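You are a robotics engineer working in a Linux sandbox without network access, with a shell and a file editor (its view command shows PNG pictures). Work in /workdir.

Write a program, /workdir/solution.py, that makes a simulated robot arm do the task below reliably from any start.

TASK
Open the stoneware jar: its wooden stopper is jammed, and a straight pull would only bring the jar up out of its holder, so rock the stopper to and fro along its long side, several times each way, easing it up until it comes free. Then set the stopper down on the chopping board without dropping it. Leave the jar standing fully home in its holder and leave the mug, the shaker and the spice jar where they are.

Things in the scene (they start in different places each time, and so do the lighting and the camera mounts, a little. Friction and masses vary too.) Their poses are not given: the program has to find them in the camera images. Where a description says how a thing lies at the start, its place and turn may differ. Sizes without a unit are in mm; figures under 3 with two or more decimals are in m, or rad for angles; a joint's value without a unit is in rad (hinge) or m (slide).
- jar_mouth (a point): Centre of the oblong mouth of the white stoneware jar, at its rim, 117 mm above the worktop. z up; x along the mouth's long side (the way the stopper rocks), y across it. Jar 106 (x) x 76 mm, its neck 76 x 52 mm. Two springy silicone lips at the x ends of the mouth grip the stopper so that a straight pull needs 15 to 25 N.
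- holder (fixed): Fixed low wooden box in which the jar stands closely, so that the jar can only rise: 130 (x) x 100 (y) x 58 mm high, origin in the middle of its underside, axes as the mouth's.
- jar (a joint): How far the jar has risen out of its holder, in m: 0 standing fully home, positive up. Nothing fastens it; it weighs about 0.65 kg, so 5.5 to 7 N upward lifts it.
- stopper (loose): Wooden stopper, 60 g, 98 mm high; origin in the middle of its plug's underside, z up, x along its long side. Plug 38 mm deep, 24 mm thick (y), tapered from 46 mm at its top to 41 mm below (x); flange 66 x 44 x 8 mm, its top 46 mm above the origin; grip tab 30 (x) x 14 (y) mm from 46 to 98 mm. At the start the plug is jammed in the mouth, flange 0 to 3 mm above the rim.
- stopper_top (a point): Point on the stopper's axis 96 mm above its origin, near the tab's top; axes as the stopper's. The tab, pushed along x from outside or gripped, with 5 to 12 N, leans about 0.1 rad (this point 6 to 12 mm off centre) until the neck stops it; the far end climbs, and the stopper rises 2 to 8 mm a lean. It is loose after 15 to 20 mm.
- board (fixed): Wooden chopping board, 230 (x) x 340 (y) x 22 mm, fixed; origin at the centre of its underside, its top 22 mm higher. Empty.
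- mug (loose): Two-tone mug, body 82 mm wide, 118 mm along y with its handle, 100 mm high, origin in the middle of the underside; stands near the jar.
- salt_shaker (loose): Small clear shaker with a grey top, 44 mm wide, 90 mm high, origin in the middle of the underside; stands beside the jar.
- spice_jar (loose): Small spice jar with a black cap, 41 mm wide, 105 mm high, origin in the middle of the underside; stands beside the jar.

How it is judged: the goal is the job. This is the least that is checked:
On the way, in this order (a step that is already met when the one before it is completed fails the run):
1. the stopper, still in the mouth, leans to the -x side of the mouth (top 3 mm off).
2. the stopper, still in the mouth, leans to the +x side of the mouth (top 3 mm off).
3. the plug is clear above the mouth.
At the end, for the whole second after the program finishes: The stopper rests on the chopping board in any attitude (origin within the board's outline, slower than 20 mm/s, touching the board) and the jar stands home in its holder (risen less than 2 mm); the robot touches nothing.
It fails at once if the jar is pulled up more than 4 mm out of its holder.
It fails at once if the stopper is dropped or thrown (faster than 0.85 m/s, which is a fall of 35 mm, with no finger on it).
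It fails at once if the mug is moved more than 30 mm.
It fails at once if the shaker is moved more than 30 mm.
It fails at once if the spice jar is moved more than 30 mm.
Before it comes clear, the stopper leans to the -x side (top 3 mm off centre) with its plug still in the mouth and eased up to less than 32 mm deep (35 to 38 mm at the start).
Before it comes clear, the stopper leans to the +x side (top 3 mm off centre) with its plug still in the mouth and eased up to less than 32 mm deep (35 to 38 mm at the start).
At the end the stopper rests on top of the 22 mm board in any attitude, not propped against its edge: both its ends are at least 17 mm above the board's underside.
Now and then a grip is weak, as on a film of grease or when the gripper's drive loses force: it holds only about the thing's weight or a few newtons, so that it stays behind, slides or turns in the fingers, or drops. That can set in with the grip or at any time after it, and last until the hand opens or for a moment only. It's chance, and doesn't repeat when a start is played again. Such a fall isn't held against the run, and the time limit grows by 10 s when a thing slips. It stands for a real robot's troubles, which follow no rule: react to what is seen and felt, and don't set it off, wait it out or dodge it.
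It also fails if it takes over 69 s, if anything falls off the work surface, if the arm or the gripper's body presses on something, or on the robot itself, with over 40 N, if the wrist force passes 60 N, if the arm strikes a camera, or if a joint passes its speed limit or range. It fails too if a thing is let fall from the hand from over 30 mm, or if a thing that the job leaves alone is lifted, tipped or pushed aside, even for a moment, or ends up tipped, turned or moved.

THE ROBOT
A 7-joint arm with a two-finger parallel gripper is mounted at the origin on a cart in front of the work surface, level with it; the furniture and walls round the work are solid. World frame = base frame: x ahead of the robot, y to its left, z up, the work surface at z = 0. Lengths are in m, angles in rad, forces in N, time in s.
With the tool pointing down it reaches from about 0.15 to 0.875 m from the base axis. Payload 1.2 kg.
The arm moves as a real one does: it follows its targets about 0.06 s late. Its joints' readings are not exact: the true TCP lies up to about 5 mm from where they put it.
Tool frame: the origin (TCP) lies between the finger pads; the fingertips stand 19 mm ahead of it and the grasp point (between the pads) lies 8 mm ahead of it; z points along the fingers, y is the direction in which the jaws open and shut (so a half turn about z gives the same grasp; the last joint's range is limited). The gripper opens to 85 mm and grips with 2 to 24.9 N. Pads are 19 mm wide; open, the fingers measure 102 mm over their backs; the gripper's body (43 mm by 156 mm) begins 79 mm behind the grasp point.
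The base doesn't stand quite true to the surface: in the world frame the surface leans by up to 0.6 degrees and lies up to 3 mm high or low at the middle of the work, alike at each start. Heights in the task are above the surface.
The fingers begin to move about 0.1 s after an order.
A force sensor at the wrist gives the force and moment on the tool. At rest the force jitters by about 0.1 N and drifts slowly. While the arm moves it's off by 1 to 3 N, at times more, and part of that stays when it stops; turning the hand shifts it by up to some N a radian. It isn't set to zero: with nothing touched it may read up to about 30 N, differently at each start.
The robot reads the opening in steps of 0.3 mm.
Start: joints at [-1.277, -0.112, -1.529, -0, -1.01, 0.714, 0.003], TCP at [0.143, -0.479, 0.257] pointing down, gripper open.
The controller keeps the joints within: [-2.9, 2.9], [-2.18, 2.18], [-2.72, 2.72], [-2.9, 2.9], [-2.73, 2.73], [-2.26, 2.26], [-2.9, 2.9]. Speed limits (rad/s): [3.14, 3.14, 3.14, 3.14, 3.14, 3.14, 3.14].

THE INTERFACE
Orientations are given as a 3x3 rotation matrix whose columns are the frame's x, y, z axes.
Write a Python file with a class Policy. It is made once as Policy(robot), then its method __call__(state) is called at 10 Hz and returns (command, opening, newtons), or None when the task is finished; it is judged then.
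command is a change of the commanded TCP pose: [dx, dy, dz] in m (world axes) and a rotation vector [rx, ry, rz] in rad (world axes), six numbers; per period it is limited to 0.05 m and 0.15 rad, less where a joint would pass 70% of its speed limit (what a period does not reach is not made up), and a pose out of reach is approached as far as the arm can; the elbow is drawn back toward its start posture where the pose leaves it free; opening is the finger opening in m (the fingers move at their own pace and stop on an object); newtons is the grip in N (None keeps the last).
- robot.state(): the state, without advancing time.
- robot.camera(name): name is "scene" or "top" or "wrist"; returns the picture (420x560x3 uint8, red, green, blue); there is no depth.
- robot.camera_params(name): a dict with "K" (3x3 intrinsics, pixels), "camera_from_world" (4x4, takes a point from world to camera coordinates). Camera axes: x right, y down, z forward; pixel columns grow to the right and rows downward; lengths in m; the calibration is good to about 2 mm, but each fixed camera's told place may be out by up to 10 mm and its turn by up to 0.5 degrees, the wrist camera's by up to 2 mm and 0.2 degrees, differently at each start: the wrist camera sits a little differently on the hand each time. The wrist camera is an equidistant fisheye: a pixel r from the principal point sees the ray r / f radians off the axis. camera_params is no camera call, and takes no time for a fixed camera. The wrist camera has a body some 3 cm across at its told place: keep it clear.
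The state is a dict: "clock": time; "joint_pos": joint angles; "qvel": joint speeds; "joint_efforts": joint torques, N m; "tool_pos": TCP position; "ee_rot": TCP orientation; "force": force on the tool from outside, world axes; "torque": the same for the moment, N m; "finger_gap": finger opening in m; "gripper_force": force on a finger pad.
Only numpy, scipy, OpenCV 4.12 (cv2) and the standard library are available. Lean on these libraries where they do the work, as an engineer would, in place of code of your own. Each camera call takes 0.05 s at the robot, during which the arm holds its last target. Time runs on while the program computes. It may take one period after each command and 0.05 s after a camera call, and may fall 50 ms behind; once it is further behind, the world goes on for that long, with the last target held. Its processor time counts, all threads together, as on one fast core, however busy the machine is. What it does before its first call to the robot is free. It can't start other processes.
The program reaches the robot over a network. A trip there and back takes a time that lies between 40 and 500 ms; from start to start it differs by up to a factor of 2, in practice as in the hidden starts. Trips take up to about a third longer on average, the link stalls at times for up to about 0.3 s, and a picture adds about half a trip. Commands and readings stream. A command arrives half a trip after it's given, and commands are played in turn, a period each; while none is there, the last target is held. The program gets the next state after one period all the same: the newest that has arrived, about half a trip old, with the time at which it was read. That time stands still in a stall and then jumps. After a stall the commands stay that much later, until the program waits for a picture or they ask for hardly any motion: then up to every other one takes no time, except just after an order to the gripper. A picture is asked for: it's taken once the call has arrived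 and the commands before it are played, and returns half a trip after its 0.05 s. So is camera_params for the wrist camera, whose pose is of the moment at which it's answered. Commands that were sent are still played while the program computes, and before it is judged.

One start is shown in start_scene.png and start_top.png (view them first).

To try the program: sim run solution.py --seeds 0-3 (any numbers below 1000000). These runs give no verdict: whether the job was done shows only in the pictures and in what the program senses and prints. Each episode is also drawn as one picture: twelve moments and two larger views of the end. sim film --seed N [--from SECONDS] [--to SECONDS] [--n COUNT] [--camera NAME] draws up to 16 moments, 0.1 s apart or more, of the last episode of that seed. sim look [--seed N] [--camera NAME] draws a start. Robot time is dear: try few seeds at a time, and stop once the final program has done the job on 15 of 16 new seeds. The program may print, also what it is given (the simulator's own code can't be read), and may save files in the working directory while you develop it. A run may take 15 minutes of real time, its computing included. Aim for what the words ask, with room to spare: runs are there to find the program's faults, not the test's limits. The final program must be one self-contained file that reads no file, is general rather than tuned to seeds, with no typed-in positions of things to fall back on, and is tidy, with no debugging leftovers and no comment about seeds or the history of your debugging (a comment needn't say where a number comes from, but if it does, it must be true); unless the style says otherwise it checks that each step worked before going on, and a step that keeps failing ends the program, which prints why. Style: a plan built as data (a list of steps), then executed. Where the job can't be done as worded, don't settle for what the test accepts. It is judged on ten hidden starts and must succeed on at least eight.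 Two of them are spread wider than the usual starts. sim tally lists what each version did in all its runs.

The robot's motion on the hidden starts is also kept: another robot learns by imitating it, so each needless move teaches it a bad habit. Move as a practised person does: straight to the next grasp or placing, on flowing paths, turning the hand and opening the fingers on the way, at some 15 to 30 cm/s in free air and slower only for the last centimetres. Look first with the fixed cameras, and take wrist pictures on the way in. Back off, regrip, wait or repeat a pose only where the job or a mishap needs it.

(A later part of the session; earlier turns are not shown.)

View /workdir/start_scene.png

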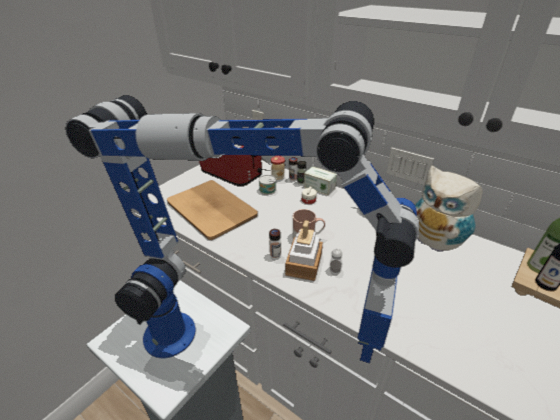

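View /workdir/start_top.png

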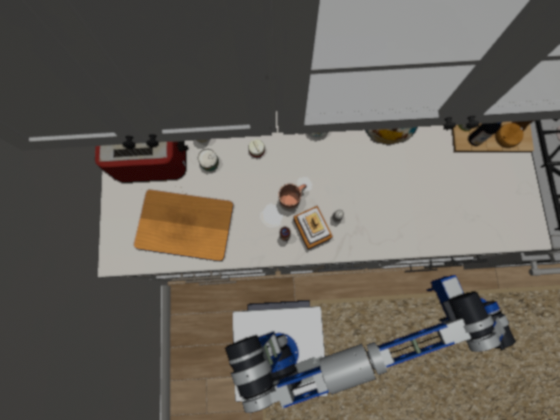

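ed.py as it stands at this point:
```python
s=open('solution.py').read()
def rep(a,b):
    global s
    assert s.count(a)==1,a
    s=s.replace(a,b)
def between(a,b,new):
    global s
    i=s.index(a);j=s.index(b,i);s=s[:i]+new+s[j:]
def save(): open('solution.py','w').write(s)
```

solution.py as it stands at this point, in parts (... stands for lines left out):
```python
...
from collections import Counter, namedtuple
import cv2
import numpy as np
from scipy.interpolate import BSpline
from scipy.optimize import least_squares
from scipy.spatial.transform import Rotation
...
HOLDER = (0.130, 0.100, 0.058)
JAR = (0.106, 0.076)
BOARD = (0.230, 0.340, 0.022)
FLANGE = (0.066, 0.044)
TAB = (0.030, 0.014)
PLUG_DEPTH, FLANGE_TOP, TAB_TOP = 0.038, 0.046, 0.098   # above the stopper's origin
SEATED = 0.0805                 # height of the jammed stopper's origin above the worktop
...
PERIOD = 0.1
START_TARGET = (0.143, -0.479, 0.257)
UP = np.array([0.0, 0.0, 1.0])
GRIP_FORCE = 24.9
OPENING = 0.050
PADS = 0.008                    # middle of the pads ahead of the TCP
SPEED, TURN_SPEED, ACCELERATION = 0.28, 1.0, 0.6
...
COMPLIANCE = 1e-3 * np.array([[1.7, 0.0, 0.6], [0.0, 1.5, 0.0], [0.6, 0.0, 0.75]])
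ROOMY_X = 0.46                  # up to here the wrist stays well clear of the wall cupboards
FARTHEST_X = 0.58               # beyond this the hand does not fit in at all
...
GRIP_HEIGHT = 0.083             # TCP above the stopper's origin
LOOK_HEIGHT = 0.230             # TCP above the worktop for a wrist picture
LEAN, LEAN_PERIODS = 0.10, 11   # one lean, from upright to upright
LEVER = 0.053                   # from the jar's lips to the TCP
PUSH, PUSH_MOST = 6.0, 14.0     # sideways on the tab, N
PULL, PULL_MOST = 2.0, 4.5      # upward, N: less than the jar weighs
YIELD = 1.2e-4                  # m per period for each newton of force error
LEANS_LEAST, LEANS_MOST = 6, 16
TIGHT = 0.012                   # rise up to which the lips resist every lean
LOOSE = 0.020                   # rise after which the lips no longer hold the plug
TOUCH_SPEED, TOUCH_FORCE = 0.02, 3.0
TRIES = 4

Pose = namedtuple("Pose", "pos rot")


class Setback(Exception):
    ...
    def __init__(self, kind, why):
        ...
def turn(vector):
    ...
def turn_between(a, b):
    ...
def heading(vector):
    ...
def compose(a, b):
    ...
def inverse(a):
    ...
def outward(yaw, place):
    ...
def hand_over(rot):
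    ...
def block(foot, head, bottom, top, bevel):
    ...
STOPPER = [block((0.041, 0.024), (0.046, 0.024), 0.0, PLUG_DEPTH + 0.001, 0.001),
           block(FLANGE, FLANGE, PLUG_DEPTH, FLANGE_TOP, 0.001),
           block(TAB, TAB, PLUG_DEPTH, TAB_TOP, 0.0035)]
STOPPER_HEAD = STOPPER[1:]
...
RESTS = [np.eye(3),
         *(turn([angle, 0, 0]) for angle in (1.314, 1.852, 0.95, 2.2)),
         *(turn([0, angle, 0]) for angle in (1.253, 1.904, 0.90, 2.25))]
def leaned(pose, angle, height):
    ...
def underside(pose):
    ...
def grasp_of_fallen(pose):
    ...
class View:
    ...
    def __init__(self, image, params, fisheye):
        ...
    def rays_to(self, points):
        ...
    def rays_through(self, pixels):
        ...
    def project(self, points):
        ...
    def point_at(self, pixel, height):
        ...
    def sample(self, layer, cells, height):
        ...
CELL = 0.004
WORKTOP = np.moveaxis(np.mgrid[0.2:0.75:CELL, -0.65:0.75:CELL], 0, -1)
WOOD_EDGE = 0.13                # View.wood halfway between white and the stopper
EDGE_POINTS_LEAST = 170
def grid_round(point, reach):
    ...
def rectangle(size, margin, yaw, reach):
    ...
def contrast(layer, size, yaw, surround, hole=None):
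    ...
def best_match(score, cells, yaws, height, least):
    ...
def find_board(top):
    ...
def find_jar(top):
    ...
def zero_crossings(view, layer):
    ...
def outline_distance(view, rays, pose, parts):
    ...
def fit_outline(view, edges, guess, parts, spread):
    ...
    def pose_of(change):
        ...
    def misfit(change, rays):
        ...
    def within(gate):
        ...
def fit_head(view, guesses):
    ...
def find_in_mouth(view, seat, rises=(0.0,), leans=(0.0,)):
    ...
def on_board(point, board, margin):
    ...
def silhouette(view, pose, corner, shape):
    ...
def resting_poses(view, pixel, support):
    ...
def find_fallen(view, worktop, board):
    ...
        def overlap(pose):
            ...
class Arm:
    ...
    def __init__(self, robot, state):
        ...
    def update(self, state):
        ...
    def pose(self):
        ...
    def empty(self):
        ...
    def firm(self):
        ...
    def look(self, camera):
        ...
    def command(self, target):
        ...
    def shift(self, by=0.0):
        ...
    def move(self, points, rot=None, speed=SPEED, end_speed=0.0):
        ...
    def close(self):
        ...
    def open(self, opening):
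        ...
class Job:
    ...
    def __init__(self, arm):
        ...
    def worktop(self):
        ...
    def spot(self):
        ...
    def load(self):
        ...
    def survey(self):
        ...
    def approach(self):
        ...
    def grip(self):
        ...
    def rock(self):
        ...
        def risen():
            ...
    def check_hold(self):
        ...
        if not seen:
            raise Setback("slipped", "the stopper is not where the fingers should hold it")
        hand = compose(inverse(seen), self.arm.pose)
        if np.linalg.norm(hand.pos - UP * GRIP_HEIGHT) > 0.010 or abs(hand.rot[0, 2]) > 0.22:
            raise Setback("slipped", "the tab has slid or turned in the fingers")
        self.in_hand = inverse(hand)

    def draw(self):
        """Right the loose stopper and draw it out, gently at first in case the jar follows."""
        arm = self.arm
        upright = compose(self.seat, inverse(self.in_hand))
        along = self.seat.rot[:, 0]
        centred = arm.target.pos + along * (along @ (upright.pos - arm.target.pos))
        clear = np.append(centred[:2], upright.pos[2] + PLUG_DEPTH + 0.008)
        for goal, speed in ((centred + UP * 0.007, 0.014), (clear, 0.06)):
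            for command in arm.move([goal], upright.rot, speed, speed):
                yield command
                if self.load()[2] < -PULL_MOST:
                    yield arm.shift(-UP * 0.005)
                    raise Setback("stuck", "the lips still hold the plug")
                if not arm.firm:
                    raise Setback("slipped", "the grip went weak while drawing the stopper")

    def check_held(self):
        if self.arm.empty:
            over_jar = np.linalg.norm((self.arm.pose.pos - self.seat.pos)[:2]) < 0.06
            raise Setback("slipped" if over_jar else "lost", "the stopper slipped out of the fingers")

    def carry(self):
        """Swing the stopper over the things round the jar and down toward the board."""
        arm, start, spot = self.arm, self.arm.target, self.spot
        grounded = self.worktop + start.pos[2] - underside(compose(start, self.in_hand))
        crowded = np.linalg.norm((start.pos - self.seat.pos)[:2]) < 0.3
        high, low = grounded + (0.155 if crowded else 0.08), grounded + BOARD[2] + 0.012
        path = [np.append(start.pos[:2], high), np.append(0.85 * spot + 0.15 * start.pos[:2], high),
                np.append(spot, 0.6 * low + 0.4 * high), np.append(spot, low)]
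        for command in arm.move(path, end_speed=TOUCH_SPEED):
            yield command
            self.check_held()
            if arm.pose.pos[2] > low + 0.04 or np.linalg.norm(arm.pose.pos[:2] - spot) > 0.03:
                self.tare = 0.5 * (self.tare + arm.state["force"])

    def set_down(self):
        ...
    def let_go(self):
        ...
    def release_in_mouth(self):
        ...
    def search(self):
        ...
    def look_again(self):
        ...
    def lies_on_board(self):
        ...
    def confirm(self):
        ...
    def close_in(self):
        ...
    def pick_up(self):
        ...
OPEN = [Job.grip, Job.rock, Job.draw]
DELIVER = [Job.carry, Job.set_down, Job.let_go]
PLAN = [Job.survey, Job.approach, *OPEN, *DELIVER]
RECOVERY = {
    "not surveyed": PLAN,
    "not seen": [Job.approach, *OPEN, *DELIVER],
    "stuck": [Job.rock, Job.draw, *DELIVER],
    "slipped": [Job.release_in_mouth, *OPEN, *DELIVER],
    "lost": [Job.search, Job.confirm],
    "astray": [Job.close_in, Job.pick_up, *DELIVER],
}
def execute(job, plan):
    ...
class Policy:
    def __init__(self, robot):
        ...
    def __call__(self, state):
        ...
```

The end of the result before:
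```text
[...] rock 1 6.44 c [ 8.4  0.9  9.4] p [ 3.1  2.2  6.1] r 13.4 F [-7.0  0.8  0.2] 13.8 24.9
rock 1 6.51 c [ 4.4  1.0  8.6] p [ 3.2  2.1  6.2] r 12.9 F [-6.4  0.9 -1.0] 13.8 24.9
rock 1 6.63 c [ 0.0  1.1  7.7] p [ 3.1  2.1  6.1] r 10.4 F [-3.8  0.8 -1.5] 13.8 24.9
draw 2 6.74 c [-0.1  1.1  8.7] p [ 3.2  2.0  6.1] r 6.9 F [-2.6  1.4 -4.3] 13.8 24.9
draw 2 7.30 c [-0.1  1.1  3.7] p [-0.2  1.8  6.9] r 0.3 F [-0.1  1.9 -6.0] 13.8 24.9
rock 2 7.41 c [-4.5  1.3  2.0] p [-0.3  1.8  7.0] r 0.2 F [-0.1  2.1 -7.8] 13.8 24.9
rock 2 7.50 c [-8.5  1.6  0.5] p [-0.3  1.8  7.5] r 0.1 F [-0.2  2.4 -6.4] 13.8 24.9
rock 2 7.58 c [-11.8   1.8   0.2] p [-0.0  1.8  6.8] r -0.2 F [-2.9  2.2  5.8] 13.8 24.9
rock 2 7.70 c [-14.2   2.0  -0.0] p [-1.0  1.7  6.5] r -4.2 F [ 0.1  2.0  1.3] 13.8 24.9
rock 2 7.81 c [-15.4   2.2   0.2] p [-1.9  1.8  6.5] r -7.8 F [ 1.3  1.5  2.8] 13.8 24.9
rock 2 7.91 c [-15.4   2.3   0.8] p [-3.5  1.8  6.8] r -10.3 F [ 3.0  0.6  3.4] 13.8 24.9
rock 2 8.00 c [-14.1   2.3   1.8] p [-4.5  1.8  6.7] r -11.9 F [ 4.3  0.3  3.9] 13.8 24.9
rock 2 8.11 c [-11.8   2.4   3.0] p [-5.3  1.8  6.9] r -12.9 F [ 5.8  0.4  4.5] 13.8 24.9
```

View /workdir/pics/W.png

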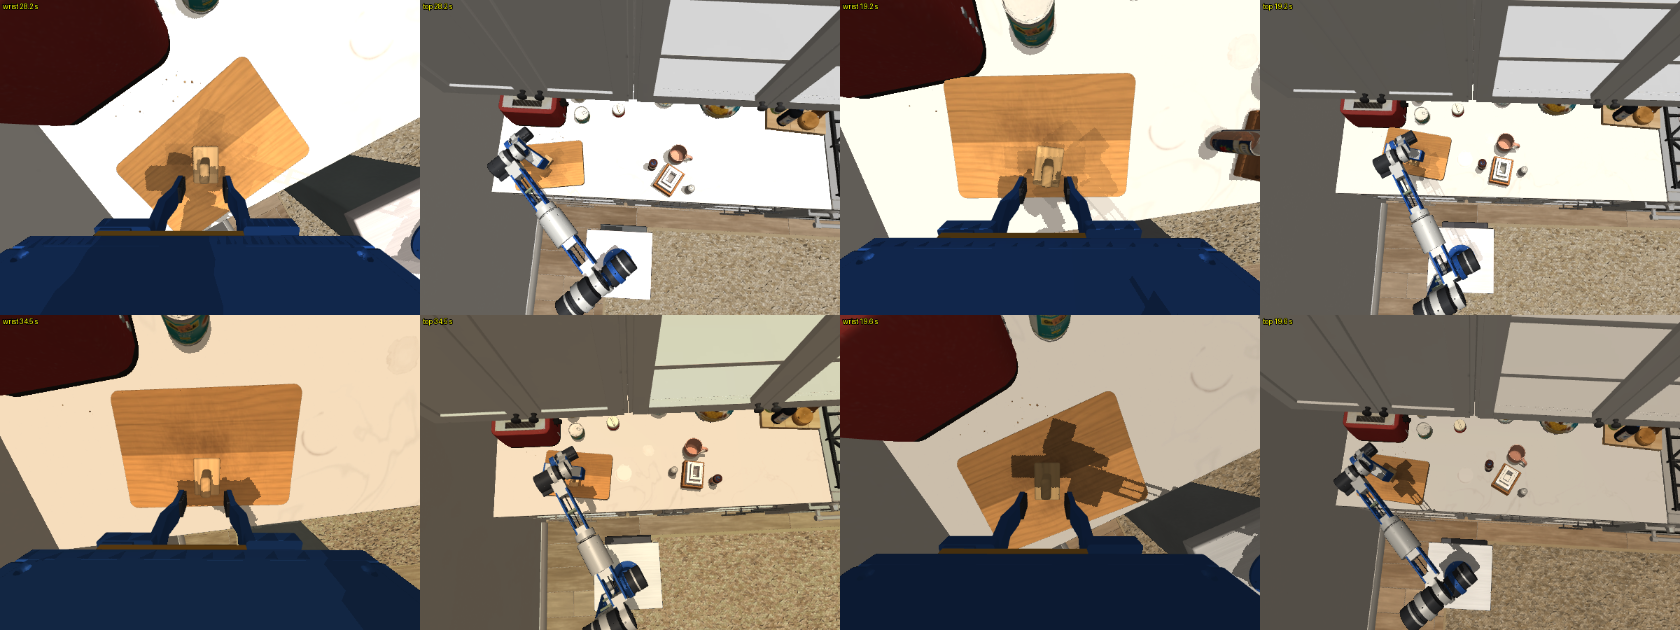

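```bash
cd /workdir; python3 - <<'E'
from ed import *
between("    def draw(self)","    def check_held",'''    def draw(self):
        """Right the loose stopper and draw it out, gently at first in case the jar follows."""
        arm, start = self.arm, self.arm.target
        upright = compose(self.seat, inverse(self.in_hand))
        swing = turn_between(start.rot, upright.rot)
        periods = 0
        while arm.target.pos[2] < upright.pos[2] + PLUG_DEPTH + 0.006:
            periods += 1
            aside = self.seat.rot @ (YIELD * self.load() * (3, 1, 0)) * arm.fresh
            rise = UP * PERIOD * (0.013 if periods <= 5 else 0.05)
            yield arm.command(Pose(arm.target.pos + aside + rise, turn(swing * min(1, periods / 3)) @ start.rot))
            if self.load()[2] < -PULL_MOST:
                yield arm.shift(UP * (arm.pose.pos[2] - arm.target.pos[2] - 0.001))
                raise Setback("stuck", "the lips still hold the plug")
            if not arm.firm:
                raise Setback("slipped", "the grip went weak while drawing the stopper")

''')
rep("TOUCH_SPEED, TOUCH_FORCE = 0.02, 3.0","TOUCH_SPEED, TOUCH_FORCE = 0.015, 3.0")
rep("BOARD[2] + 0.012","BOARD[2] + 0.009")
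rep("TRIES = 4","TRIES = 6                       # recoveries from one kind of setback")
save()
E
sed -i 's/check_held/check_not_dropped/g' solution.py; cat solution.py; awk 'length>115' solution.py
```

```text
"""Rock a jammed stopper out of its jar and set it down on the chopping board.

The job is the list of steps PLAN at the end of this file. A step that finds something
wrong raises a Setback, and RECOVERY names the steps that then replace the rest of the plan.
"""
from collections import Counter, namedtuple

import cv2
import numpy as np
from scipy.interpolate import BSpline
from scipy.optimize import least_squares
from scipy.spatial.transform import Rotation

cv2.setNumThreads(1)

# Sizes of things, m.
HOLDER = (0.130, 0.100, 0.058)
JAR = (0.106, 0.076)
BOARD = (0.230, 0.340, 0.022)
FLANGE = (0.066, 0.044)
TAB = (0.030, 0.014)
PLUG_DEPTH, FLANGE_TOP, TAB_TOP = 0.038, 0.046, 0.098   # above the stopper's origin
SEATED = 0.0805                 # height of the jammed stopper's origin above the worktop

# The robot.
PERIOD = 0.1
START_TARGET = (0.143, -0.479, 0.257)
UP = np.array([0.0, 0.0, 1.0])
GRIP_FORCE = 24.9
OPENING = 0.050
PADS = 0.008                    # middle of the pads ahead of the TCP
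SPEED, TURN_SPEED, ACCELERATION = 0.28, 1.0, 0.6
# How far the hand gives under a force, m/N, in the axes (away from the base, sideways, up).
COMPLIANCE = 1e-3 * np.array([[1.7, 0.0, 0.6], [0.0, 1.5, 0.0], [0.6, 0.0, 0.75]])
ROOMY_X = 0.46                  # up to here the wrist stays well clear of the wall cupboards
FARTHEST_X = 0.58               # beyond this the hand does not fit in at all

# The work.
GRIP_HEIGHT = 0.083             # TCP above the stopper's origin
LOOK_HEIGHT = 0.230             # TCP above the worktop for a wrist picture
LEAN, LEAN_PERIODS = 0.10, 11   # one lean, from upright to upright
LEVER = 0.053                   # from the jar's lips to the TCP
PUSH, PUSH_MOST = 6.0, 14.0     # sideways on the tab, N
PULL, PULL_MOST = 2.0, 4.5      # upward, N: less than the jar weighs
YIELD = 1.2e-4                  # m per period for each newton of force error
LEANS_LEAST, LEANS_MOST = 6, 16
TIGHT = 0.012                   # rise up to which the lips resist every lean
LOOSE = 0.020                   # rise after which the lips no longer hold the plug
TOUCH_SPEED, TOUCH_FORCE = 0.015, 3.0
TRIES = 6                       # recoveries from one kind of setback

Pose = namedtuple("Pose", "pos rot")


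class Setback(Exception):
    """A step did not work; kind is a key of RECOVERY, or None if nothing can be done."""

    def __init__(self, kind, why):
        super().__init__(why)
        self.kind = kind


# ---------------------------------------------------------------- geometry

def turn(vector):
    return Rotation.from_rotvec(vector).as_matrix()


def turn_between(a, b):
    return Rotation.from_matrix(b @ a.T).as_rotvec()


def heading(vector):
    return np.arctan2(vector[1], vector[0])


def compose(a, b):
    return Pose(a.pos + a.rot @ b.pos, a.rot @ b.rot)


def inverse(a):
    return Pose(-a.rot.T @ a.pos, a.rot.T)


def outward(yaw, place):
    """Of yaw and its half turn, the one that points away from the robot's base at place."""
    return (yaw - heading(place) + np.pi / 2) % np.pi - np.pi / 2 + heading(place)


def hand_over(rot):
    """Hand pointing down the z axis of rot, jaws along its y axis, camera on its +x side."""
    return rot @ np.diag([-1.0, 1.0, -1.0])


def block(foot, head, bottom, top, bevel):
    """Vertices of a tapered box with bevelled edges."""
    return np.array([np.array([i * size[0] / 2, j * size[1] / 2, z]) - bevel * inset * (i, j, k)
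                     for size, z, k in ((foot, bottom, -1), (head, top, 1))
                     for i in (-1, 1) for j in (-1, 1) for inset in 1 - np.eye(3)])


STOPPER = [block((0.041, 0.024), (0.046, 0.024), 0.0, PLUG_DEPTH + 0.001, 0.001),
           block(FLANGE, FLANGE, PLUG_DEPTH, FLANGE_TOP, 0.001),
           block(TAB, TAB, PLUG_DEPTH, TAB_TOP, 0.0035)]
STOPPER_HEAD = STOPPER[1:]
# Standing; lying on an edge of the flange and the end of the plug or tab; propped on the board's edge.
RESTS = [np.eye(3),
         *(turn([angle, 0, 0]) for angle in (1.314, 1.852, 0.95, 2.2)),
         *(turn([0, angle, 0]) for angle in (1.253, 1.904, 0.90, 2.25))]


def leaned(pose, angle, height):
    """The stopper leaned along its long side, about a point at a height on its axis."""
    rot = pose.rot @ turn([0, angle, 0])
    return Pose(pose.pos + (pose.rot - rot) @ UP * height, rot)


def underside(pose):
    """Height of the stopper's lowest point."""
    return pose.pos[2] + (np.vstack(STOPPER) @ pose.rot[2]).min()


def grasp_of_fallen(pose):
    """Hand pose on the higher end of a loose stopper, and the width between the jaws there."""
    height, size = (0.075, TAB) if pose.rot[2, 2] > 0 else (0.018, (0.043, 0.024))
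    across = 1 if abs(pose.rot[2, 1]) < 0.5 else 0
    place = pose.pos + pose.rot[:, 2] * height + UP * PADS
    yaw = outward(heading(pose.rot[:, across]) + np.pi / 2, place)
    return Pose(place, hand_over(turn(UP * yaw))), size[across]


# ---------------------------------------------------------------- vision

class View:
    """A calibrated picture. Its layer `wood` is a colour ratio that shadows hardly change."""

    def __init__(self, image, params, fisheye):
        self.image, self.fisheye = image, fisheye
        self.focal, self.centre = params["K"][0, 0], params["K"][:2, 2]
        self.from_world = Pose(params["camera_from_world"][:3, 3], params["camera_from_world"][:3, :3])
        colours = self.sample(image, WORKTOP[::4, ::4], 0.0).reshape(-1, 3)
        light = colours.min(axis=1)
        white = np.median(colours[light >= np.median(light[light > 0])], axis=0)
        self.rgb = image / white.astype(np.float32)
        red, blue = self.rgb[..., 0], self.rgb[..., 2]
        self.wood = (red - blue) / (red + blue + 0.1)

    def rays_to(self, points):
        """World points as (x/z, y/z) in the camera's frame."""
        local = points @ self.from_world.rot.T + self.from_world.pos
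        return local[..., :2] / np.maximum(local[..., 2:], 1e-3)

    def rays_through(self, pixels):
        rays = (pixels - self.centre) / self.focal
        radius = np.linalg.norm(rays, axis=-1, keepdims=True) + 1e-9
        return rays * np.tan(radius) / radius if self.fisheye else rays

    def project(self, points):
        rays = self.rays_to(points)
        radius = np.linalg.norm(rays, axis=-1, keepdims=True) + 1e-9
        return self.centre + self.focal * (rays * np.arctan(radius) / radius if self.fisheye else rays)

    def point_at(self, pixel, height):
        eye = inverse(self.from_world)
        ray = eye.rot @ np.append(self.rays_through(pixel), 1.0)
        return eye.pos + ray * (height - eye.pos[2]) / ray[2]

    def sample(self, layer, cells, height):
        """The layer as it lies on a level grid of cells."""
        pixels = self.project(np.dstack([cells, np.full(cells.shape[:2], height)]))
        return cv2.remap(layer, pixels.astype(np.float32), None, cv2.INTER_LINEAR)


CELL = 0.004
WORKTOP = np.moveaxis(np.mgrid[0.2:0.75:CELL, -0.65:0.75:CELL], 0, -1)
WOOD_EDGE = 0.13                # View.wood halfway between white and the stopper
EDGE_POINTS_LEAST = 170


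def grid_round(point, reach):
    return point[:2] + np.moveaxis(np.mgrid[-reach:reach + 1, -reach:reach + 1], 0, -1) * CELL


def rectangle(size, margin, yaw, reach):
    x, y = np.mgrid[-reach:reach + 1, -reach:reach + 1] * CELL
    along, across = x * np.cos(yaw) + y * np.sin(yaw), y * np.cos(yaw) - x * np.sin(yaw)
    depth = np.minimum(size[0] / 2 - abs(along), size[1] / 2 - abs(across)) + margin
    return np.clip(depth / CELL + 0.5, 0, 1).astype(np.float32)


def contrast(layer, size, yaw, surround, hole=None):
    """At each cell: the layer's mean over a rectangle, less its mean over a band round it."""
    reach = int((np.hypot(*size[:2]) / 2 + 1.5 * surround[1]) / CELL) + 1
    inside = rectangle(size, 0, yaw, reach) - (rectangle(hole, 0, yaw, reach) if hole else 0)
    band = rectangle(size, surround[1], yaw, reach) - rectangle(size, surround[0], yaw, reach)
    return np.maximum(cv2.filter2D(layer, -1, inside / inside.sum() - band / band.sum()), 0)


def best_match(score, cells, yaws, height, least):
    """The pose at which score(yaw) peaks, or None if the peak is too low."""
    scores = np.array([score(yaw) for yaw in yaws])
    k, i, j = np.unravel_index(scores.argmax(), scores.shape)
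    if scores[k, i, j] < least:
        return None
    return Pose(np.append(cells[i, j], height), turn(UP * yaws[k]))


def find_board(top):
    wood = top.sample(np.clip(top.wood, 0, 0.35), WORKTOP, BOARD[2])
    return best_match(lambda yaw: contrast(wood, BOARD, yaw, (0, 0.02)),
                      WORKTOP, np.radians(np.arange(-90, 90, 6)), BOARD[2], 0.18)


def find_jar(top):
    """Rough pose of the jammed stopper: a wooden patch in white, within a wooden frame."""
    wood = np.clip(top.wood, 0, 0.35)
    low, high = top.sample(wood, WORKTOP, HOLDER[2]), top.sample(wood, WORKTOP, SEATED + FLANGE_TOP)
    return best_match(lambda yaw: np.sqrt(contrast(low, HOLDER, yaw, (0.006, 0.018), JAR)
                                          * contrast(high, FLANGE, yaw, (0.002, 0.011))),
                      WORKTOP, np.radians(np.arange(-90, 90, 6)), SEATED, 0.10)


def zero_crossings(view, layer):
    """Edges of the layer's positive regions, except beside the dark blue fingers.

    Returns the rays through the edge points, and those one pixel further out."""
    fingers = (view.rgb[..., 0] < 0.3) & (view.wood < 0.0)
    usable = cv2.dilate(fingers.astype(np.uint8), np.ones((5, 5))) == 0
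    slope = np.dstack([cv2.Sobel(layer, -1, 1, 0, ksize=5), cv2.Sobel(layer, -1, 0, 1, ksize=5)])
    edges = []
    for a, b, step in ((layer[:, :-1], layer[:, 1:], (1, 0)), (layer[:-1], layer[1:], (0, 1))):
        i, j = np.nonzero((a * b < 0) & usable[:a.shape[0], :a.shape[1]])
        pixels = np.c_[j, i] + np.outer(a[i, j] / (a[i, j] - b[i, j]), step)
        inward = slope[i, j] / (np.linalg.norm(slope[i, j], axis=1, keepdims=True) + 1e-9)
        edges.append([pixels, pixels - inward])
    return view.rays_through(np.concatenate(edges, axis=1))


def outline_distance(view, rays, pose, parts):
    """Signed distance of the rays, in pixels, from the outline of convex parts."""
    distances = []
    for part in parts:
        corners = view.rays_to(part @ pose.rot.T + pose.pos)
        corners = corners[cv2.convexHull(corners.astype(np.float32), returnPoints=False).ravel()]
        sides = np.roll(corners, -1, axis=0) - corners
        normals = sides[:, ::-1] * (1, -1) / np.linalg.norm(sides, axis=1, keepdims=True)
        distances.append((rays @ normals.T - (normals * corners).sum(axis=1)).max(axis=1))
    return np.min(distances, axis=0) * view.focal


def fit_outline(view, edges, guess, parts, spread):
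    """Refine a pose in x, y, z, yaw, lean and roll, each about as free as spread says.

    Returns the pose and the number of edge points that lie on its outline."""
    def pose_of(change):
        x, y, z, yaw, lean, roll = change * spread
        rot = turn(UP * yaw) @ guess.rot @ turn([roll, lean, 0])
        return Pose(guess.pos + (x, y, z) + (guess.rot - rot) @ UP * FLANGE_TOP, rot)

    def misfit(change, rays):
        return np.append(outline_distance(view, rays, pose_of(change), parts), change)

    def within(gate):
        on, beyond = (outline_distance(view, rays, pose_of(change), parts) for rays in edges)
        return edges[0][(abs(on) < gate) & (beyond - on > 0.7)]

    change = np.zeros(6)
    for gate in (7.0, 2.5):
        change = least_squares(misfit, change, args=(within(gate),), loss="soft_l1",
                               f_scale=0.5, max_nfev=20).x
    return pose_of(change), len(within(1.0))


def fit_head(view, guesses):
    """The best fit of the flange and tab from several guesses, or None if all are poor."""
    flange = guesses[0].pos + guesses[0].rot[:, 2] * FLANGE_TOP
    level = np.median(view.sample(view.wood, grid_round(flange, 5), flange[2]))
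    edges = zero_crossings(view, view.wood - np.clip(0.55 * level, 0.07, WOOD_EDGE))
    fits = [fit_outline(view, edges, guess, STOPPER_HEAD, (0.01, 0.01, 0.01, 0.1, 0.05, 0.001))
            for guess in guesses]
    return max([(None, EDGE_POINTS_LEAST), *fits], key=lambda fit: fit[1])[0]


def find_in_mouth(view, seat, rises=(0.0,), leans=(0.0,)):
    """Pose of the stopper near its seat, risen and leaning about as given, or None."""
    cells = grid_round(seat.pos, 22)
    yaws = heading(seat.rot[:, 0]) + np.radians(np.arange(-12, 13, 4))
    near = np.linalg.norm(cells - seat.pos[:2], axis=-1) < 0.04
    guesses = []
    for height in seat.pos[2] + np.array(rises):
        wood = view.sample(np.clip(view.wood, 0, 0.22), cells, height + FLANGE_TOP)
        match = best_match(lambda yaw: near * contrast(wood, FLANGE, yaw, (0, 0.008)), cells, yaws, height, 0.06)
        guesses += [leaned(match, lean, FLANGE_TOP) for lean in leans if match]
    return fit_head(view, guesses) if guesses else None


def on_board(point, board, margin):
    return np.all(abs(board.rot.T @ (point - board.pos))[:2] < np.array(BOARD[:2]) / 2 - margin)


def silhouette(view, pose, corner, shape):
    """The stopper's mask in a window of the picture."""
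    mask = np.zeros(shape, np.uint8)
    for part in STOPPER:
        pixels = np.round(view.project(part @ pose.rot.T + pose.pos) - corner).astype(np.int32)
        cv2.fillConvexPoly(mask, cv2.convexHull(pixels), 1)
    return mask > 0


def resting_poses(view, pixel, support):
    """The ways the stopper may rest on a level support with its middle seen at the pixel."""
    for rest in RESTS:
        height = support - underside(Pose(np.zeros(3), rest))
        middle = view.point_at(pixel, height + rest[2, 2] * FLANGE_TOP)
        for rot in turn(np.outer(np.radians(np.arange(0, 360, 20)), UP)) @ rest:
            yield Pose(middle - rot[:, 2] * FLANGE_TOP, rot)


def find_fallen(view, worktop, board):
    """Pose of the stopper lying loose, or None. Its wood is paler than the board's."""
    red, green, blue = cv2.split(cv2.blur(view.rgb, (3, 3)))
    wood = (red - blue) / (red + blue + 0.01)
    patch = view.sample(wood, WORKTOP, BOARD[2])[np.linalg.norm(WORKTOP - board.pos[:2], axis=-1) < 0.12]
    palest_board = 0.87 * np.median(patch[patch > WOOD_EDGE]) if np.sum(patch > WOOD_EDGE) > 300 else 0.33
    pink = red - green > 0.68 * (red - blue)
    mask = ((wood > WOOD_EDGE) & (wood < palest_board) & ~pink).astype(np.uint8)
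    for operation in (cv2.MORPH_OPEN, cv2.MORPH_CLOSE):
        mask = cv2.morphologyEx(mask, operation, np.ones((5, 5)))
    edges = zero_crossings(view, mask - 0.5)
    count, labels, stats, centres = cv2.connectedComponentsWithStats(mask)
    fits = [(None, 0.75)]
    for label in range(1, count):
        place = view.point_at(centres[label], worktop + 0.035)
        area = stats[label, 4] * (np.linalg.norm(place - inverse(view.from_world).pos) / view.focal) ** 2
        if not 0.0012 < area < 0.0065:
            continue
< truncated lines 337-410 >
..._speed ** 2 + 2 * ACCELERATION * (gone[-1] - gone))).clip(max=speed)
        times = np.r_[0, np.cumsum(2 * steps / (pace[1:] + pace[:-1]))]
        for time in np.linspace(0, times[-1], int(times[-1] / PERIOD) + 2)[1:]:
            share = np.interp(time, times, gone) / gone[-1]
            yield self.command(Pose(curve(np.interp(time, times, along)), turn(swing * share) @ start.rot))

    def close(self):
        """Shut the fingers. Returns the force reading from just before they touched."""
        self.opening = 0.0
        free = [self.state["force"]]
        for _ in range(14):
            yield self.shift()
            if self.firm or self.empty:
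                break
            if self.state["gripper_force"] < 0.2 and self.state["finger_gap"] > TAB[1] + 0.006:
                free.append(self.state["force"])
        return np.mean(free[-3:], axis=0)

    def open(self, opening):
        """Open the fingers until they are clear of what they held."""
        clear = min(self.state["finger_gap"] + 0.004, opening - 0.002)
        self.opening = opening
        for _ in range(20):
            yield self.shift()
            if self.state["finger_gap"] > clear:
                return
        raise Setback(None, "the fingers do not open")


# ---------------------------------------------------------------- the steps

class Job:
    """The steps, each a generator of commands, and what they have found out."""

    def __init__(self, arm):
        self.arm = arm
        self.board = None       # middle of the board's top
        self.seat = None        # the stopper as it was jammed at the start
        self.stopper = None     # the stopper as last seen
        self.in_hand = None     # the stopper in the tool frame
        self.tare = None        # force reading with nothing touched
        self.leans = 0

    @property
    def worktop(self):
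        return self.seat.pos[2] - SEATED

    @property
    def spot(self):
        """Where on the board the stopper goes."""
        return self.board.pos[:2] - (np.clip(self.board.pos[0] - ROOMY_X, 0.0, 0.04), 0.0)

    def load(self):
        """Force on the hand in the jar's axes; pulling upward makes its z negative."""
        return self.seat.rot.T @ (self.arm.state["force"] - self.tare)

    def survey(self):
        """Find the jar and the board with the top camera."""
        top = self.arm.look("top")
        jar, self.board = find_jar(top), find_board(top)
        if not (jar and self.board):
            raise Setback("not surveyed", "the top camera does not show the " + ("board" if jar else "jar"))
        self.seat = Pose(jar.pos, turn(UP * outward(heading(jar.rot[:, 0]), jar.pos)))
        yield from ()

    def approach(self):
        """Come in over the stopper and measure it with the wrist camera."""
        arm = self.arm
        arm.opening = OPENING
        over = np.append(self.seat.pos[:2], LOOK_HEIGHT)
        bend = np.append((0.85 * over + 0.15 * arm.target.pos)[:2], arm.target.pos[2])
        yield from arm.move([bend, over], hand_over(self.seat.rot))
        seen = find_in_mouth(arm.look("wrist"), self.seat)
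        if not seen:
            raise Setback("not seen", "the wrist camera does not show the stopper in the jar")
        upright = turn(UP * heading(seen.rot[:, 0]))
        self.seat = self.stopper = Pose(seen.pos + (seen.rot - upright) @ UP * FLANGE_TOP, upright)

    def grip(self):
        """Take the tab by its broad faces."""
        arm = self.arm
        self.in_hand = inverse(Pose(UP * GRIP_HEIGHT, hand_over(np.eye(3))))
        grasp = compose(self.stopper, inverse(self.in_hand))
        yield from arm.move([grasp.pos + UP * max(0.0, 0.7 * (arm.target.pos - grasp.pos)[2]), grasp.pos],
                            grasp.rot, speed=0.12)
        self.tare = yield from arm.close()
        if not arm.firm or abs(arm.state["finger_gap"] - TAB[1]) > 0.004:
            raise Setback("slipped", "the fingers have no firm hold of the tab")

    def rock(self):
        """Lean the stopper to and fro, following it up with a light pull, until it is loose."""
        arm, axes, start = self.arm, self.seat.rot, self.arm.target
        radial = turn(UP * heading(start.pos))
        give = radial @ COMPLIANCE @ radial.T @ axes[:, 0]
        pivot = start.pos + LEVER * start.rot[:, 2]
        askew = turn_between(start.rot, hand_over(axes))
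        eased, push, side = np.zeros(3), PUSH, -1

        def risen():
            return compose(arm.pose, self.in_hand).pos[2] - self.seat.pos[2]

        for count in range(LEANS_MOST):
            before, resisted, travel = risen(), 0.0, 0.0
            for phase in np.arange(1, LEAN_PERIODS + 1) / LEAN_PERIODS:
                if arm.fresh:
                    most = (0.0, 0.001, 0.0006 if risen() < LOOSE + 0.005 else 0.0)
                    eased += np.clip(YIELD * (self.load() + UP * PULL), (0.0, -0.001, -0.001), most)
                sway = side * np.sin(np.pi * phase)
                lean = turn(axes[:, 1] * LEAN * sway + askew * min(1.0, count + phase))
                yield arm.command(Pose(pivot + lean @ (start.pos - pivot) + axes @ eased + give * push * sway,
                                       lean @ start.rot))
                resisted = max(resisted, -side * self.load()[0])
                travel = max(travel, side * axes[:, 0] @ (arm.pose.pos - self.seat.pos))
                if not arm.firm:
                    raise Setback("slipped", "the grip went weak while rocking")
                if np.linalg.norm(self.load()) > 2 * PUSH_MOST:
                    raise Setback("slipped", "the force rose too high while rocking")
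            if before < TIGHT and resisted < PUSH / 2 and travel > 0.011:
                raise Setback("slipped", "the fingers slide on the tab")
            self.leans, side = self.leans + 1, -side
            if count and risen() - before < 0.001:
                push = min(push + 1.5, PUSH_MOST)
            if resisted < PUSH / 2 or (risen() > LOOSE and self.leans >= LEANS_LEAST):
                self.check_hold()
                if risen() > LOOSE and self.leans >= LEANS_LEAST:
                    return
        raise Setback("slipped", "rocking does not bring the stopper up")

    def check_hold(self):
        """See whether the stopper has come along with the fingers."""
        view = self.arm.look("wrist")
        held = compose(self.arm.pose, self.in_hand)
        seen = fit_head(view, [leaned(held, lean, GRIP_HEIGHT - PADS) for lean in (-0.15, 0.0, 0.15)])
        if not seen:
            raise Setback("slipped", "the stopper is not where the fingers should hold it")
        hand = compose(inverse(seen), self.arm.pose)
        if np.linalg.norm(hand.pos - UP * GRIP_HEIGHT) > 0.010 or abs(hand.rot[0, 2]) > 0.22:
            raise Setback("slipped", "the tab has slid or turned in the fingers")
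        self.in_hand = inverse(hand)

    def draw(self):
        """Right the loose stopper and draw it out, gently at first in case the jar follows."""
        arm, start = self.arm, self.arm.target
        upright = compose(self.seat, inverse(self.in_hand))
        swing = turn_between(start.rot, upright.rot)
        periods = 0
        while arm.target.pos[2] < upright.pos[2] + PLUG_DEPTH + 0.006:
            periods += 1
            aside = self.seat.rot @ (YIELD * self.load() * (3, 1, 0)) * arm.fresh
            rise = UP * PERIOD * (0.013 if periods <= 5 else 0.05)
            yield arm.command(Pose(arm.target.pos + aside + rise, turn(swing * min(1, periods / 3)) @ start.rot))
            if self.load()[2] < -PULL_MOST:
                yield arm.shift(UP * (arm.pose.pos[2] - arm.target.pos[2] - 0.001))
                raise Setback("stuck", "the lips still hold the plug")
            if not arm.firm:
                raise Setback("slipped", "the grip went weak while drawing the stopper")

    def check_not_dropped(self):
        if self.arm.empty:
            over_jar = np.linalg.norm((self.arm.pose.pos - self.seat.pos)[:2]) < 0.06
            raise Setback("slipped" if over_jar else "lost", "the stopper slipped out of the fingers")

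    def carry(self):
        """Swing the stopper over the things round the jar and down toward the board."""
        arm, start, spot = self.arm, self.arm.target, self.spot
        grounded = self.worktop + start.pos[2] - underside(compose(start, self.in_hand))
        crowded = np.linalg.norm((start.pos - self.seat.pos)[:2]) < 0.3
        high, low = grounded + (0.155 if crowded else 0.08), grounded + BOARD[2] + 0.009
        path = [np.append(start.pos[:2], high), np.append(0.85 * spot + 0.15 * start.pos[:2], high),
                np.append(spot, 0.6 * low + 0.4 * high), np.append(spot, low)]
        for command in arm.move(path, end_speed=TOUCH_SPEED):
            yield command
            self.check_not_dropped()
            if arm.pose.pos[2] > low + 0.04 or np.linalg.norm(arm.pose.pos[:2] - spot) > 0.03:
                self.tare = 0.5 * (self.tare + arm.state["force"])

    def set_down(self):
        """Lower the stopper until the board is felt and stops the hand, then take the pressure off."""
        arm = self.arm
        lowest, height = arm.target.pos[2] - 0.05, np.inf
        for _ in range(60):
            self.check_not_dropped()
            felt = self.load()[2] > TOUCH_FORCE
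            if felt and arm.fresh and height - arm.pose.pos[2] < 0.0007:
                held_up = arm.pose.pos[2] - arm.target.pos[2]
                if held_up > 0.002:
                    yield arm.shift(UP * (held_up - 0.001))
                    return
                self.tare = arm.state["force"]
            height = arm.pose.pos[2]
            lower = arm.fresh and not felt and arm.target.pos[2] > lowest
            yield arm.shift(-UP * TOUCH_SPEED * PERIOD * lower)
        raise Setback(None, "the board is not felt under the stopper")

    def let_go(self):
        """Open the fingers and lift them clear."""
        arm = self.arm
        yield from arm.open(arm.state["finger_gap"] + 0.03)
        yield from arm.move([arm.target.pos + UP * 0.06])

    def release_in_mouth(self):
        """After a slip: take the strain off, leave the stopper in the mouth and measure it again."""
        arm = self.arm
        if not arm.empty:
            lifted = compose(arm.pose, self.in_hand).pos[2] - self.seat.pos[2] - LOOSE - 0.005
            yield from arm.move([arm.pose.pos - UP * max(lifted, 0.0)], arm.pose.rot, speed=0.06)
        yield from arm.open(OPENING)
        over = np.append(self.seat.pos[:2], LOOK_HEIGHT + 0.015)
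        yield from arm.move([np.append(arm.target.pos[:2], over[2]), over], hand_over(self.seat.rot))
        self.stopper = find_in_mouth(arm.look("wrist"), self.seat, (0.004, 0.018), (-0.1, 0.1))
        if not self.stopper:
            raise Setback("lost", "the stopper is not in the jar")

    def search(self):
        """Look for a fallen stopper: here first, then along the way from the jar to the board."""
        arm, jar = self.arm, self.seat.pos[:2]
        arm.opening = max(arm.opening, OPENING)
        for place in (arm.target.pos[:2], (self.spot + jar) / 2, jar, self.spot):
            over = np.append(place, max(LOOK_HEIGHT, arm.target.pos[2]))
            yield from arm.move([np.append(arm.target.pos[:2], over[2]), over], hand_over(self.seat.rot))
            self.stopper = find_fallen(arm.look("wrist"), self.worktop, self.board)
            if self.stopper:
                return
        raise Setback(None, "the fallen stopper is nowhere to be seen")

    def look_again(self):
        self.stopper = find_fallen(self.arm.look("wrist"), self.worktop, self.board)
        if not self.stopper:
            raise Setback("lost", "the fallen stopper is no longer in sight")

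    def lies_on_board(self):
        ends = (self.stopper.pos + self.stopper.rot[:, 2] * height for height in (0.0, TAB_TOP))
        return all(on_board(end, self.board, 0.02) for end in ends)

    def confirm(self):
        """A stopper that fell onto the board and has come to rest there needs no more handling."""
        if self.lies_on_board():
            self.look_again()
        if not self.lies_on_board():
            raise Setback("astray", "the stopper does not lie wholly on the board")
        yield from ()

    def close_in(self):
        """Come in over the fallen stopper and measure it from near by."""
        arm = self.arm
        grasp, width = grasp_of_fallen(self.stopper)
        arm.opening = width + 0.03
        over = np.array([min(grasp.pos[0], ROOMY_X + 0.04), grasp.pos[1], max(grasp.pos[2] + 0.07, 0.16)])
        yield from arm.move([np.append(over[:2], arm.target.pos[2]), over], grasp.rot)
        self.look_again()

    def pick_up(self):
        """Take the fallen stopper from above."""
        arm, start = self.arm, self.arm.target
        grasp, width = grasp_of_fallen(self.stopper)
        if grasp.pos[0] > FARTHEST_X:
            raise Setback(None, "the fallen stopper lies too far back to be reached safely")
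        arm.opening, self.tare = width + 0.03, arm.state["force"]
        path = [np.append(grasp.pos[:2], start.pos[2]), grasp.pos + UP * 0.05, grasp.pos]
        for command in arm.move(path, grasp.rot, speed=0.08):
            yield command
            if np.linalg.norm(self.load()) > 2 * TOUCH_FORCE:
                raise Setback("lost", "something is in the way of the hand")
        self.tare = yield from arm.close()
        self.in_hand = compose(inverse(grasp), self.stopper)
        if not arm.firm:
            yield from arm.open(width + 0.03)
            raise Setback("lost", "the fingers have no firm hold of the fallen stopper")


OPEN = [Job.grip, Job.rock, Job.draw]
DELIVER = [Job.carry, Job.set_down, Job.let_go]
PLAN = [Job.survey, Job.approach, *OPEN, *DELIVER]
RECOVERY = {
    "not surveyed": PLAN,
    "not seen": [Job.approach, *OPEN, *DELIVER],
    "stuck": [Job.rock, Job.draw, *DELIVER],
    "slipped": [Job.release_in_mouth, *OPEN, *DELIVER],
    "lost": [Job.search, Job.confirm],
    "astray": [Job.close_in, Job.pick_up, *DELIVER],
}


def execute(job, plan):
    """Carry out the steps in turn, replacing the rest of them after a setback."""
    steps, setbacks = list(plan), Counter()
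    while steps:
        step = steps.pop(0)
        try:
            yield from step(job)
        except Setback as setback:
            setbacks[setback.kind] += 1
            if setback.kind not in RECOVERY or setbacks[setback.kind] > TRIES:
                print(f"Giving up at {step.__name__}: {setback}.")
                return
            print(f"{step.__name__}: {setback}.")
            steps = list(RECOVERY[setback.kind])
    print("The stopper is on the board.")


class Policy:
    def __init__(self, robot):
        self.arm = Arm(robot, robot.state())
        self.commands = execute(Job(self.arm), PLAN)

    def __call__(self, state):
        self.arm.update(state)
        return next(self.commands, None)
```

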